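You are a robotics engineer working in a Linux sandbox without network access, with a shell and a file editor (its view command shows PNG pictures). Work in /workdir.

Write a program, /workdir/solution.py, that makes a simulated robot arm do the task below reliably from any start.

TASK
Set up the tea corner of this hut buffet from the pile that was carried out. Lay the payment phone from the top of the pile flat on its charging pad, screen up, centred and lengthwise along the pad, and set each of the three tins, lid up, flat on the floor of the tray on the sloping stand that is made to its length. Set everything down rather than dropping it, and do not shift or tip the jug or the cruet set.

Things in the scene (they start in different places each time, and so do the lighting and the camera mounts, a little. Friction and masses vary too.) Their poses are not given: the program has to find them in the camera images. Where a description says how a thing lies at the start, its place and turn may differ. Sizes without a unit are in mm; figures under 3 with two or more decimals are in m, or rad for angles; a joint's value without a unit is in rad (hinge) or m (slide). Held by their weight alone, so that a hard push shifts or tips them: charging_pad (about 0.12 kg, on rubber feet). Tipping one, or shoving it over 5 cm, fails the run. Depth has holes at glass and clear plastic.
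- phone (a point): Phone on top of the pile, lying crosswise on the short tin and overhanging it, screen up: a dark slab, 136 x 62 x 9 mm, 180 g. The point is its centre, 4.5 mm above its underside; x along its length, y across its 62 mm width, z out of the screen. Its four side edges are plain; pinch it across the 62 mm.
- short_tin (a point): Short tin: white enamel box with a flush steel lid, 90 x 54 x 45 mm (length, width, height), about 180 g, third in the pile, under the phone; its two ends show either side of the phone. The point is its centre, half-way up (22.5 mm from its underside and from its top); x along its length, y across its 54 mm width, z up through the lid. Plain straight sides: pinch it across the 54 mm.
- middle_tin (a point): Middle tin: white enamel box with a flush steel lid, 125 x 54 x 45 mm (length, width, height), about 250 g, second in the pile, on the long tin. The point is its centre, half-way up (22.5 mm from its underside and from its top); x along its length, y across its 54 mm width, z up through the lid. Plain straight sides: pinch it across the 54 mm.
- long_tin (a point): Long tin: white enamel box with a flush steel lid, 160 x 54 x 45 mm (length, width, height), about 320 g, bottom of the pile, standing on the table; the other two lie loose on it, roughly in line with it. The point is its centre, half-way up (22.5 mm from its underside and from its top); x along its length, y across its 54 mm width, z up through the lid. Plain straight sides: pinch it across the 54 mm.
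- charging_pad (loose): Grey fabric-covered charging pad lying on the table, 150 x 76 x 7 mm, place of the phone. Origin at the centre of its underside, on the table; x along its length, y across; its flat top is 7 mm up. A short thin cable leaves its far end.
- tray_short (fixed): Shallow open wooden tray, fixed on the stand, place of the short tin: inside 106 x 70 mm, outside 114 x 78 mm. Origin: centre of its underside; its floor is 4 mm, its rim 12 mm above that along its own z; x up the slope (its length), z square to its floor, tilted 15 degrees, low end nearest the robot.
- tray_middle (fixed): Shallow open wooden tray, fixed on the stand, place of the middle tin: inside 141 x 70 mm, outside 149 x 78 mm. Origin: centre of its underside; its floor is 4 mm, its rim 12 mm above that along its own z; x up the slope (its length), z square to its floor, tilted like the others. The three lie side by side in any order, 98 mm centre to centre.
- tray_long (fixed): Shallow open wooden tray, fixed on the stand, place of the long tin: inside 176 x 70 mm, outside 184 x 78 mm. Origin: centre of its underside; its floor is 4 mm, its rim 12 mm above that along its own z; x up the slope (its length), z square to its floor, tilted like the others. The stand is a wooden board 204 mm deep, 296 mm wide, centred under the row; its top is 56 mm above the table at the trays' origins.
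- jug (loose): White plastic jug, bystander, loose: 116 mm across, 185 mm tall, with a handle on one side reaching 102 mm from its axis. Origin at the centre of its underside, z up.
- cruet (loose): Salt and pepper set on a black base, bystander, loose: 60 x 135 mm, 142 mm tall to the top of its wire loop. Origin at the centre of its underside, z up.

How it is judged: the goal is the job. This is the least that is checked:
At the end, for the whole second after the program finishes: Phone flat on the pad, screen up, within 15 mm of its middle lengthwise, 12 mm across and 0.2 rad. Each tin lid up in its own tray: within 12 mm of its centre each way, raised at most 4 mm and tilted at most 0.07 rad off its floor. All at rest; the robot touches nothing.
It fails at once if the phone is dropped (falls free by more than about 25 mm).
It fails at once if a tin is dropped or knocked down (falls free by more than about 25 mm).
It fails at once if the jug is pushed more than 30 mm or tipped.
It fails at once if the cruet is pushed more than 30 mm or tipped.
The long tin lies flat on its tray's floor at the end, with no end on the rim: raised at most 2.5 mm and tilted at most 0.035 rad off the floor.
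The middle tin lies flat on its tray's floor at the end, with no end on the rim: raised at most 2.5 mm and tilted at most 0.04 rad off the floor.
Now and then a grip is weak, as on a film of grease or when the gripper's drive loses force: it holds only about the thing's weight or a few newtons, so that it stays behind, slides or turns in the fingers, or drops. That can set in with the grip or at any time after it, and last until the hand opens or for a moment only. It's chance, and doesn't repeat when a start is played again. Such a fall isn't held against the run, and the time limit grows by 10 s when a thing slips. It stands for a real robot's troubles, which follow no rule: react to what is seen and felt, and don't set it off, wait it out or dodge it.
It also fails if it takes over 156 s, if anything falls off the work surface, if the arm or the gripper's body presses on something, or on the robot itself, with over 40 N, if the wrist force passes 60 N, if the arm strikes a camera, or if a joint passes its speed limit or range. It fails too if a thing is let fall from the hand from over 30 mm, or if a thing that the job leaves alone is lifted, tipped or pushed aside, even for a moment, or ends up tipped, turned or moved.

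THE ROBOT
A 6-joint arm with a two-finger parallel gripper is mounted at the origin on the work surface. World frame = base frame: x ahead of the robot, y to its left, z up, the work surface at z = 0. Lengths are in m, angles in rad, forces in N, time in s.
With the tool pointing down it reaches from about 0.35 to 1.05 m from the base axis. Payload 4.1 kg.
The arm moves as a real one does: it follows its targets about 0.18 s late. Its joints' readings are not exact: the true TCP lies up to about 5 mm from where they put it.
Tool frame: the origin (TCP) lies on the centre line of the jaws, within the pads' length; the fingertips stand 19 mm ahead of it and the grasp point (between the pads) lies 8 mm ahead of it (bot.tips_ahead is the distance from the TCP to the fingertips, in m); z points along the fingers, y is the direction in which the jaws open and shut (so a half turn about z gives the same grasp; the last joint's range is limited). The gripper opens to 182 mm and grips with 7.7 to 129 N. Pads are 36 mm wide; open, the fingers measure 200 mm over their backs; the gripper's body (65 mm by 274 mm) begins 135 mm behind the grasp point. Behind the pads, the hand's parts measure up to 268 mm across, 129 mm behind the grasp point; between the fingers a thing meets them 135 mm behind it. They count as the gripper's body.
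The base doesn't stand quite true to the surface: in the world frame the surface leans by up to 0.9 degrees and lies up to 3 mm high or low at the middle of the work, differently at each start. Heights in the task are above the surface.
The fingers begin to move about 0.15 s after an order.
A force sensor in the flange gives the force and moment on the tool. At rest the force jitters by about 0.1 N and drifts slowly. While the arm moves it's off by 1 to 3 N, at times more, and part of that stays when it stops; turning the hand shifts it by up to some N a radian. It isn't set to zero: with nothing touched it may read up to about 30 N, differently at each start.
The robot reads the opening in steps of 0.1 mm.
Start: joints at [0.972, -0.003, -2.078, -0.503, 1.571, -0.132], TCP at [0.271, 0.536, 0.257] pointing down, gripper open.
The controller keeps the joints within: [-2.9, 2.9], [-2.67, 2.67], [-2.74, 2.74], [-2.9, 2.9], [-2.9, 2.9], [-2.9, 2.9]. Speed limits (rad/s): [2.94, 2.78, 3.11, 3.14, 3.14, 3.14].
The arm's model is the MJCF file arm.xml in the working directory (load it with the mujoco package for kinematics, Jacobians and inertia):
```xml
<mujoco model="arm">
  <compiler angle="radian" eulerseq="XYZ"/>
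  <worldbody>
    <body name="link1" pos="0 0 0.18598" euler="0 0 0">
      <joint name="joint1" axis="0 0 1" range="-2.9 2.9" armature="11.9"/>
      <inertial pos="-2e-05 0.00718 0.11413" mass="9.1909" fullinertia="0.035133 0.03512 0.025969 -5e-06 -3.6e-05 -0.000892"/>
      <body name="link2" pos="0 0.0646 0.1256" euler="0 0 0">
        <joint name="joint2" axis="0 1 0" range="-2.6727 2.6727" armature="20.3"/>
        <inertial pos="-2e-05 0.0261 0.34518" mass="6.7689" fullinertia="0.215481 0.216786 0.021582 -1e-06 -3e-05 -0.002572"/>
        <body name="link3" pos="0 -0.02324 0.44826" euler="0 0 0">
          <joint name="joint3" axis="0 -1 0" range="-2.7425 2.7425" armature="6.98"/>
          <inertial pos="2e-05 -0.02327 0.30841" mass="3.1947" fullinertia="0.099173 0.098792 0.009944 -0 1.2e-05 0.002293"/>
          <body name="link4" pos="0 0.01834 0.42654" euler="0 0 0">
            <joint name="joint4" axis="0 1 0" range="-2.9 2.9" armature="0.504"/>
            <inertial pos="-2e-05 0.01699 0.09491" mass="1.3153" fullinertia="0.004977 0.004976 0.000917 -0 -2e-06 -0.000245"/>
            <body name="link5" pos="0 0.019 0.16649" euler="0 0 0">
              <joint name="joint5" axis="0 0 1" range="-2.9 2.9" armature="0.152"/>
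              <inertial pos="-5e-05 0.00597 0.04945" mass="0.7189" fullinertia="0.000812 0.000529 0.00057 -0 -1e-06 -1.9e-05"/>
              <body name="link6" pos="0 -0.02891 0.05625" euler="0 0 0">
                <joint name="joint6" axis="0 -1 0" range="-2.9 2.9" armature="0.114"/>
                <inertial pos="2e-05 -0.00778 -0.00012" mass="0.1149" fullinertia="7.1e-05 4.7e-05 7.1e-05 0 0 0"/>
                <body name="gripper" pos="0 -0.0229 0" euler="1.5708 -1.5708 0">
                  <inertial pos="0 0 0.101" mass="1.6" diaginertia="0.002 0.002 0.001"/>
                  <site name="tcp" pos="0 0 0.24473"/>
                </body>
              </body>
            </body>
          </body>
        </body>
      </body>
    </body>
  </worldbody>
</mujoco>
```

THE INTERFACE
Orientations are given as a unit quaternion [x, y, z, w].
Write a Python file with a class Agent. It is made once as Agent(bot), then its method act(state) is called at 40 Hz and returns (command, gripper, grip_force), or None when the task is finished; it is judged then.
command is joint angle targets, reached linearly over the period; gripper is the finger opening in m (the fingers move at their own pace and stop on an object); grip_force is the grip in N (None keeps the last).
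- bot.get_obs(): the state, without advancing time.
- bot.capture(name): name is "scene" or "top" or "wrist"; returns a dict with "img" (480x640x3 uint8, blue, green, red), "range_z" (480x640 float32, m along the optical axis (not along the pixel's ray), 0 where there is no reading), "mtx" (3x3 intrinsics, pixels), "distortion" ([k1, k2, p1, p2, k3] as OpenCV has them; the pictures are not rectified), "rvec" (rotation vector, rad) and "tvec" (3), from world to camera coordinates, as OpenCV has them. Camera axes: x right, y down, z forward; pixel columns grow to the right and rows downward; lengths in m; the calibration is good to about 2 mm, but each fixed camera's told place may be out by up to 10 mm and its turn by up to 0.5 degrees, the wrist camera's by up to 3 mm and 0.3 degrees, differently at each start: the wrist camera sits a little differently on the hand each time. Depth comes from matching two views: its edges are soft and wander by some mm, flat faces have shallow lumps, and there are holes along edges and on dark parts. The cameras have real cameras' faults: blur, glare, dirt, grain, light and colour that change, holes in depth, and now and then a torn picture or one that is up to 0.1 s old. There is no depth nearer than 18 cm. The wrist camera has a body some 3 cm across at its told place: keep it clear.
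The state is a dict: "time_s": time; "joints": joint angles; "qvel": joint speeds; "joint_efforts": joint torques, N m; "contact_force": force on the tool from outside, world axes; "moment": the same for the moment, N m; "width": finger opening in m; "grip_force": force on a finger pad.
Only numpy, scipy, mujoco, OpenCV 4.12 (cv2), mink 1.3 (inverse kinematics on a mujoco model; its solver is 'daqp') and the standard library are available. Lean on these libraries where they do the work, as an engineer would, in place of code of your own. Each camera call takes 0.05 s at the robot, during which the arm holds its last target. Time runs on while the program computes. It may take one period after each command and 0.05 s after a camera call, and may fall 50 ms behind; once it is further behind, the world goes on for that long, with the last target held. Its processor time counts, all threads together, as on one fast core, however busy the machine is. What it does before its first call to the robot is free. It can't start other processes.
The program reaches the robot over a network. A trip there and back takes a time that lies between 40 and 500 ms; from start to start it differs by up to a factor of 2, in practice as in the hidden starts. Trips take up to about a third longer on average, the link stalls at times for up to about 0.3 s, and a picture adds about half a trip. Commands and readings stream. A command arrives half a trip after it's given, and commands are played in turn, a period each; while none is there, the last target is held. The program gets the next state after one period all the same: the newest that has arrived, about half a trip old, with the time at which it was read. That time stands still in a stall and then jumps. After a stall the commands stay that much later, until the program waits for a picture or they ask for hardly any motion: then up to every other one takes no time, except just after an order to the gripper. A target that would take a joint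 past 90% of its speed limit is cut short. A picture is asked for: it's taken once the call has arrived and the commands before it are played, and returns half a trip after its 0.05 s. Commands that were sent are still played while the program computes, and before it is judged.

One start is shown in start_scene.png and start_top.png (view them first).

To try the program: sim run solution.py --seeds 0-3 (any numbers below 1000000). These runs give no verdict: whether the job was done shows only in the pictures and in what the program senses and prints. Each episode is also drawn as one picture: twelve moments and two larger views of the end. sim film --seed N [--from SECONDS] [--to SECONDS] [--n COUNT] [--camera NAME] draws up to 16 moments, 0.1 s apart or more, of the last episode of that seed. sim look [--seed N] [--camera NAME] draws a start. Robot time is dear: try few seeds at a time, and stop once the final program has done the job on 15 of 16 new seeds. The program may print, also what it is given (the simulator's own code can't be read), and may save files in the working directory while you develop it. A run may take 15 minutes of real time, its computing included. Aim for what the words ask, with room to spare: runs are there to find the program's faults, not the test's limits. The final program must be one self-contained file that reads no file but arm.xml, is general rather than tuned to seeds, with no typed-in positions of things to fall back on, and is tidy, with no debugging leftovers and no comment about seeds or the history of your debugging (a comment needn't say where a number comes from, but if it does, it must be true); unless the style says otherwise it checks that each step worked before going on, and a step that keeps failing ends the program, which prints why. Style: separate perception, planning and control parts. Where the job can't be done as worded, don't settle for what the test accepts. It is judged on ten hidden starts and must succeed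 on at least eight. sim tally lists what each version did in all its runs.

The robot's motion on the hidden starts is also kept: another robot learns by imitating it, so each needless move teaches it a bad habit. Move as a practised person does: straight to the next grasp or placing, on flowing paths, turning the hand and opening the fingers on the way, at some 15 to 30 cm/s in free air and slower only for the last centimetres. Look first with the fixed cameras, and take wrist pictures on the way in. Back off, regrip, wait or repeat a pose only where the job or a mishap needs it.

```bash
cd /workdir; ls -la; cat arm.xml | head -5; sim --help; nproc; python -V
```

View /workdir/start_scene.png

View /workdir/start_top.png

```text
total 1052
drwxr-xr-x  3 agent agent   4096 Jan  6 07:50 .
drwxr-xr-x 23 root  root    4096 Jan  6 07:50 ..
-rw-r--r--  1 agent agent   2097 Jan  1  1970 arm.xml
drwxr-xr-x  2 agent agent   4096 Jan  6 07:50 pics
-rw-r--r--  1 agent agent 675899 Jan  1  1970 start_scene.png
-rw-r--r--  1 agent agent 378521 Jan  1  1970 start_top.png
<mujoco model="arm">
  <compiler angle="radian" eulerseq="XYZ"/>
  <worldbody>
    <body name="link1" pos="0 0 0.18598" euler="0 0 0">
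      <joint name="joint1" axis="0 0 1" range="-2.9 2.9" armature="11.9"/>
usage: sim [-h] {run,look,film,tally} ...

positional arguments:
  {run,look,film,tally}

options:
  -h, --help            show this help message and exit
4
Python 3.13.15
```

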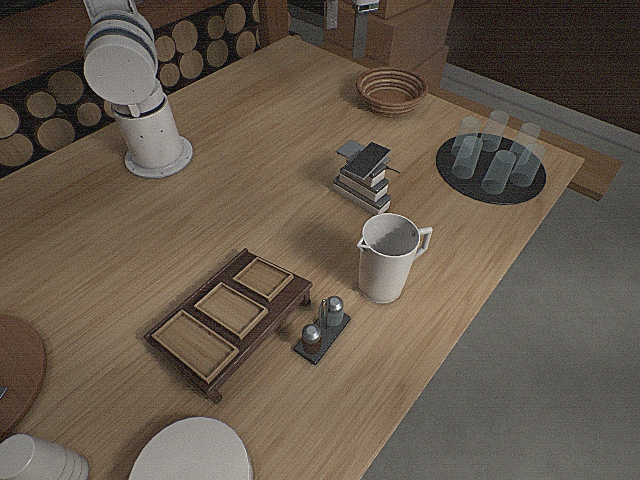

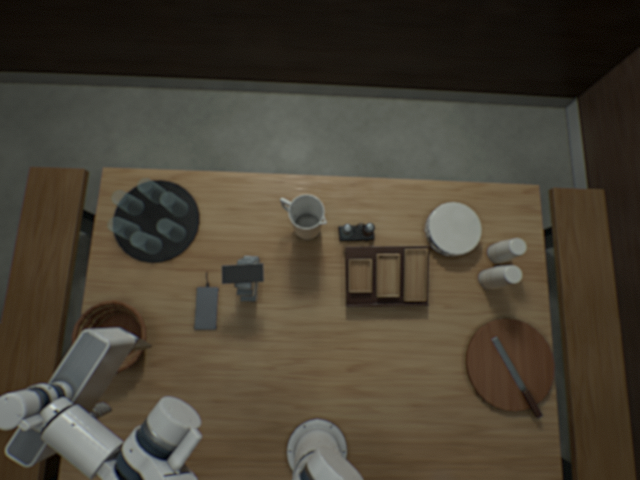

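```bash
cd /workdir; for c in run look film tally; do sim $c --help; done; ls pics; for s in 1 2 3; do sim look --seed $s --camera top; done; sim look --seed 1 --camera wrist
```

```text
usage: sim run [-h] [--seeds SEEDS] [--film] program

positional arguments:
  program

options:
  -h, --help     show this help message and exit
  --seeds SEEDS
  --film
usage: sim look [-h] [--seed SEED] [--camera CAMERA]

options:
  -h, --help       show this help message and exit
  --seed SEED
  --camera CAMERA
usage: sim film [-h] [--seed SEED] [--from START] [--to STOP] [--n N]
                [--camera CAMERA]

options:
  -h, --help       show this help message and exit
  --seed SEED
  --from START
  --to STOP
  --n N
  --camera CAMERA
usage: sim tally [-h] [program]

positional arguments:
  program

options:
  -h, --help  show this help message and exit
picture: /workdir/pics/look_1.png
picture: /workdir/pics/look_2.png
picture: /workdir/pics/look_3.png
picture: /workdir/pics/look_4.png
```

```bash
cd /workdir; for s in 4 5 6; do sim look --seed $s --camera top; done; python -c "
import cv2,numpy as np
a=[cv2.imread(f'pics/look_{i}.png') for i in (1,2,3,5,6,7)]
print(a[0].shape)
cv2.imwrite('m.png',np.vstack([np.hstack(a[:3]),np.hstack(a[3:])]))"
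```

View /workdir/m.png

View /workdir/pics/look_4.png

```text
picture: /workdir/pics/look_5.png
picture: /workdir/pics/look_6.png
picture: /workdir/pics/look_7.png
(480, 640, 3)
```

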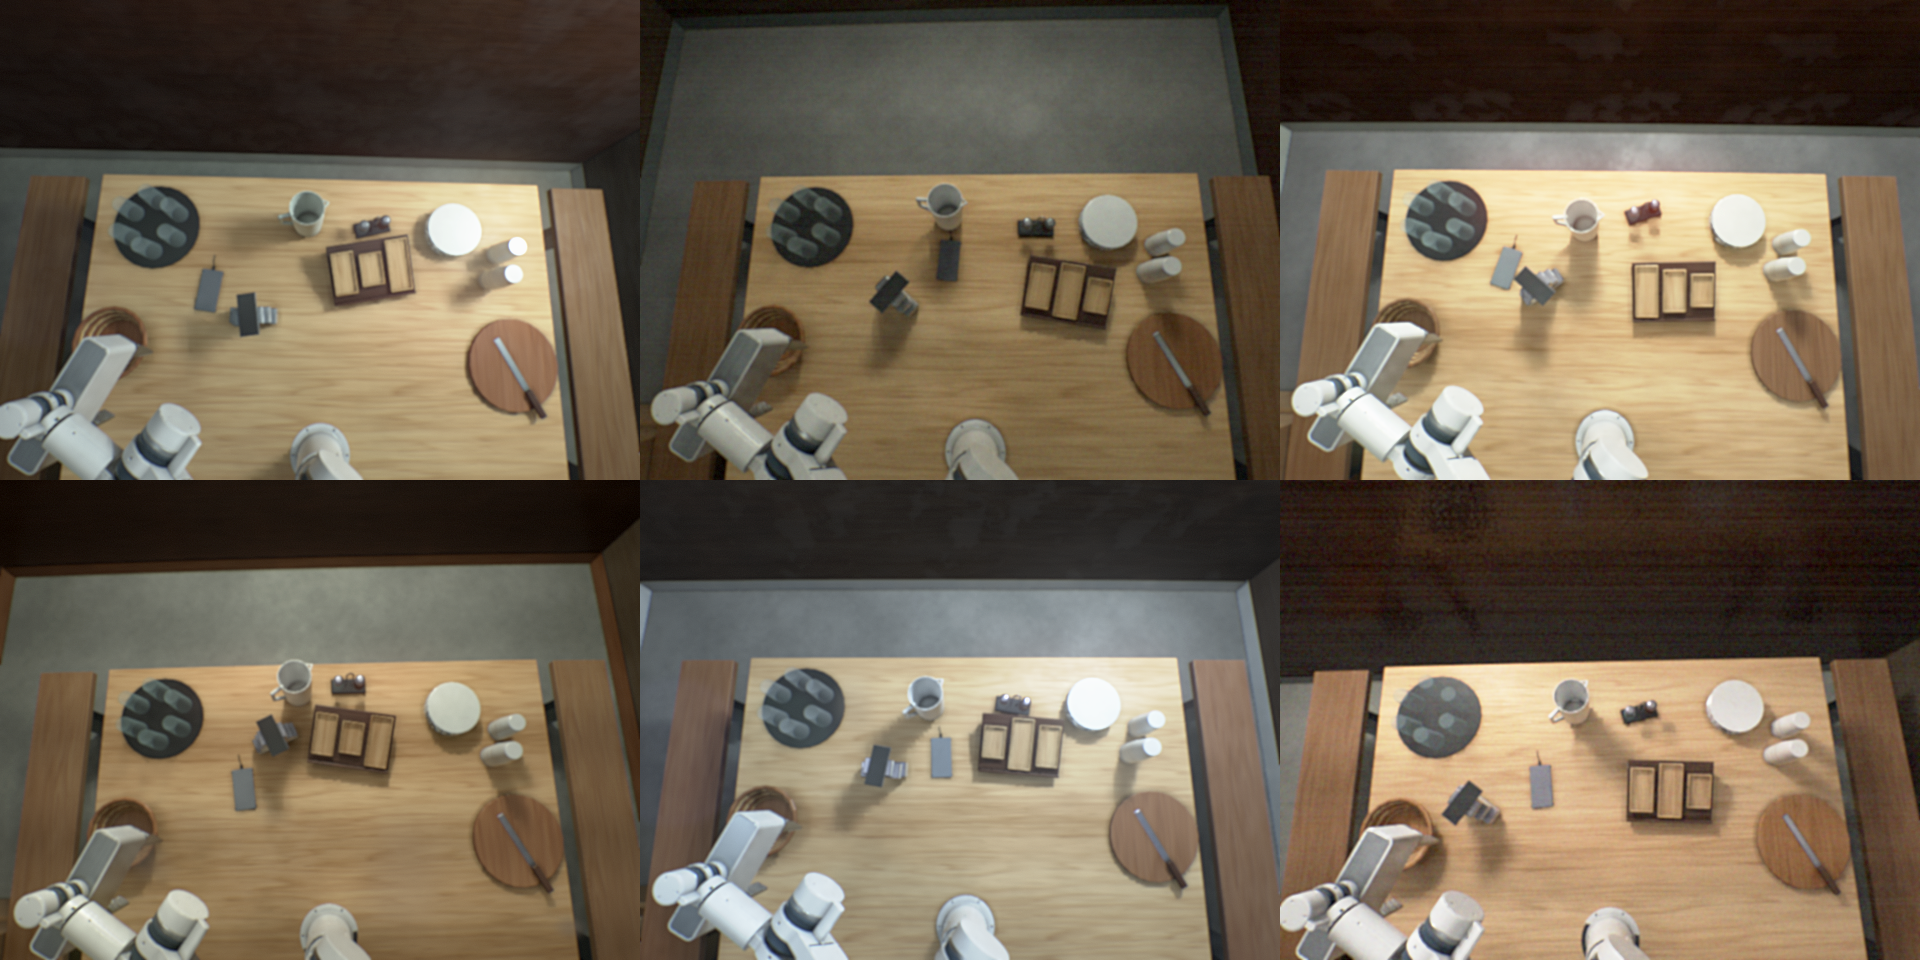

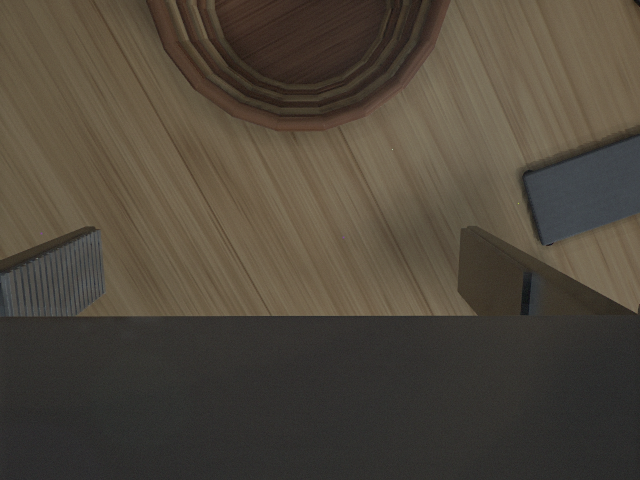

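```bash
cd /workdir; mkdir -p data; cat > probe.py <<'E'
import numpy as np, mujoco, pickle, time, os, cv2
from scipy.spatial.transform import Rotation as Ro
m=mujoco.MjModel.from_xml_path('arm.xml'); d=mujoco.MjData(m)
def fk(q):
    d.qpos[:]=q; mujoco.mj_kinematics(m,d); mujoco.mj_comPos(m,d); return d.site_xpos[0].copy(), d.site_xmat[0].reshape(3,3).copy()
def ik(p,R,q):
    q=q.copy()
    for _ in range(100):
        a,B=fk(q); e=np.r_[p-a,Ro.from_matrix(R@B.T).as_rotvec()]
        J=np.zeros((6,6)); mujoco.mj_jacSite(m,d,J[:3],J[3:],0)
        q+=np.clip(np.linalg.solve(J,e),-.2,.2)
    return q
class Agent:
    def __init__(s,bot):
        s.bot=bot; s.g=s.run(); s.log=[]; s.st=None
    def act(s,st):
        s.st=st; c=next(s.g,None); s.log.append((st,c)); return c
    def run(s):
        b=s.bot; D=[]
        print(s.st, b.tips_ahead, [x for x in dir(b) if x[0]!='_'])
        def cap(n):
            t=b.get_obs()['time_s']; c=b.capture(n); o=b.get_obs(); D.append((n,c,o)); print(n,t,o['time_s'])
        for n in ('top','scene','top','scene','wrist'): cap(n)
        q=np.array(s.st['joints']); p,R=fk(q); print(p,R)
        R0=np.array([[-1,0,0],[0,1,0],[0,0,-1.]])
        if (R0[:,0]@R[:,0])<0: R0=R0@np.diag([-1,-1,1])
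        for P,w in (((0.5,0.22,0.3),.1),((0.55,-0.2,0.27),.06),((0.6,-0.2,0.22),.18)):
            q1=ik(np.array(P),R0,q)
            for i in range(1,81):
                u=i/80; u=u**3*(10-15*u+6*u*u); yield q+(q1-q)*u,w,None
            q=q1
            for i in range(16): yield q,w,None
            cap('wrist')
        pickle.dump((D,s.log),open(f'data/p_{int(abs(s.log[0][0]["contact_force"][0])*1e4)}.pkl','wb'))
E
sim run probe.py --seeds 1-4; ls -lt data
```

```text
seed 1: ran (9.52 s)
  peaks (forces smoothed over 0.04 s; joint_speed as a share of its limit): {'wrist_N': 1.19, 'joint_speed': 0.24}
  printed:
    {'time_s': 0.0, 'joints': array([ 0.9715095 , -0.00295089, -2.07835704, -0.50317319,  1.57080694,
           -0.13149469]), 'qvel': array([-0.00039489,  0.00012902, -0.00122207, -0.00047429,  0.00130574,
            0.00079282]), 'joint_efforts': array([-3.38863561e-01, -3.98322638e+01,  2.88234037e+01, -6.50245523e+00,
            7.99671485e-03,  2.68516061e-02]), 'contact_force': array([  1.79126394, -11.37860336,  -5.16670255]), 'moment': array([-0.10589595,  0.06005955, -0.14793908]), 'grip_force': 0.0, 'width': 0.18222100000000002} 0.019 ['IKError', 'capture', 'get_obs', 'tips_ahead']
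    top 0.0 0.1
    scene 0.1 0.225
    top 0.225 0.35
    scene 0.35 0.475
    wrist 0.475 0.6
    [0.27026672 0.53518583 0.2567608 ] [[ 4.50919428e-01  8.92564280e-01 -8.22382864e-04]
     [ 8.92563524e-01 -4.50920132e-01 -1.17864509e-03]
     [-1.42284549e-03 -2.02554980e-04 -9.99998967e-01]]
    wrist 3.0 3.1333
    wrist 5.5333 5.6667
    wrist 8.0667 8.2
seed 2: ran (9.84 s)
  peaks (forces smoothed over 0.04 s; joint_speed as a share of its limit): {'wrist_N': 1.2, 'joint_speed': 0.24}
  printed:
    {'time_s': 0.0, 'joints': array([ 0.97151651, -0.00294038, -2.0783447 , -0.50316063,  1.57079259,
           -0.13148638]), 'qvel': array([-0.00022218, -0.000496  ,  0.00077447,  0.0006825 ,  0.00044465,
           -0.00082629]), 'joint_efforts': array([ 5.76459258e-03, -2.91858774e+01,  2.85544698e+01, -6.47382529e+00,
           -7.58335399e-03, -2.06557999e-02]), 'contact_force': array([ -0.46363709,  -4.35689706, -17.19035826]), 'moment': array([ 0.17881603,  0.21916721, -0.05832068]), 'grip_force': 0.0, 'width': 0.18222100000000002} 0.019 ['IKError', 'capture', 'get_obs', 'tips_ahead']
    top 0.0 0.125
    scene 0.125 0.2833
    top 0.2833 0.45
    scene 0.45 0.6083
    wrist 0.6083 0.775
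    [0.27026755 0.5351869  0.25675911] [[ 4.50920571e-01  8.92563707e-01 -8.16578778e-04]
     [ 8.92562927e-01 -4.50921270e-01 -1.19560049e-03]
     [-1.43536234e-03 -1.89727090e-04 -9.99998952e-01]]
    wrist 3.1667 3.3583
    wrist 5.7583 5.9333
    wrist 8.3333 8.5
seed 3: ran (9.67 s)
  peaks (forces smoothed over 0.04 s; joint_speed as a share of its limit): {'wrist_N': 1.16, 'joint_speed': 0.24}
  printed:
    {'time_s': 0.0, 'joints': array([ 0.97149759, -0.00294121, -2.07835499, -0.50316353,  1.5708115 ,
           -0.13150044]), 'qvel': array([-0.00049884,  0.00062651,  0.00022831,  0.00064976, -0.00014514,
           -0.00043026]), 'joint_efforts': array([ 3.96730294e-01, -4.09473752e+01,  2.85192724e+01, -6.43548709e+00,
            3.68862365e-02, -4.19559249e-03]), 'contact_force': array([ 5.63855997, -0.02832785,  0.5155233 ]), 'moment': array([-0.00810642, -0.07291868, -0.02794686]), 'grip_force': 0.0, 'width': 0.18222100000000002} 0.019 ['IKError', 'capture', 'get_obs', 'tips_ahead']
    top 0.0 0.1083
    scene 0.1083 0.2583
    top 0.2583 0.4
    scene 0.4 0.5583
    wrist 0.5583 0.7
    [0.27027064 0.53518142 0.25675412] [[ 4.50924909e-01  8.92561498e-01 -8.35915016e-04]
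     [ 8.92560729e-01 -4.50925635e-01 -1.19033949e-03]
     [-1.43938671e-03 -2.09351191e-04 -9.99998942e-01]]
    wrist 3.0917 3.25
    wrist 5.65 5.7917
    wrist 8.1917 8.3417
seed 4: ran (9.94 s)
  peaks (forces smoothed over 0.04 s; joint_speed as a share of its limit): {'wrist_N': 2.05, 'joint_speed': 0.24}
  printed:
    {'time_s': 0.0, 'joints': array([ 0.97150966, -0.00295005, -2.0783532 , -0.50315488,  1.57080723,
           -0.13150101]), 'qvel': array([-2.61400607e-05,  2.22931869e-04,  1.47332502e-04, -9.18477505e-04,
           -6.63819724e-04,  3.36570305e-04]), 'joint_efforts': array([-2.36796633e-01, -3.99104008e+01,  2.87950947e+01, -6.49666462e+00,
           -3.77664578e-02, -1.56718151e-02]), 'contact_force': array([-14.02669172,  -1.16801918,  -4.24582107]), 'moment': array([ 0.01443393,  0.43087128, -0.14357879]), 'grip_force': 0.0, 'width': 0.18222100000000002} 0.019 ['IKError', 'capture', 'get_obs', 'tips_ahead']
    top 0.0 0.1417
    scene 0.1417 0.3167
    top 0.3167 0.5
    scene 0.5 0.6833
    wrist 0.6833 0.8583
    [0.27026456 0.535183   0.25675852] [[ 4.50913629e-01  8.92567201e-01 -8.31251772e-04]
     [ 8.92566430e-01 -4.50914348e-01 -1.19111915e-03]
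     [-1.43797723e-03 -2.04855570e-04 -9.99998945e-01]]
    wrist 3.2583 3.4417
    wrist 5.8417 6.0083
    wrist 8.4083 8.6
seed 1 drawn, picture: /workdir/pics/film_4_1.png
seed 2 drawn, picture: /workdir/pics/film_4_2.png
seed 3 drawn, picture: /workdir/pics/film_4_3.png
seed 4 drawn, picture: /workdir/pics/film_4_4.png
4 run
total 67760
-rw-r--r-- 1 agent agent 17345072 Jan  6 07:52 p_4636.pkl
-rw-r--r-- 1 agent agent 17345072 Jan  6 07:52 p_17912.pkl
-rw-r--r-- 1 agent agent 17345072 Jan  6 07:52 p_140266.pkl
-rw-r--r-- 1 agent agent 17345072 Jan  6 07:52 p_56385.pkl
```

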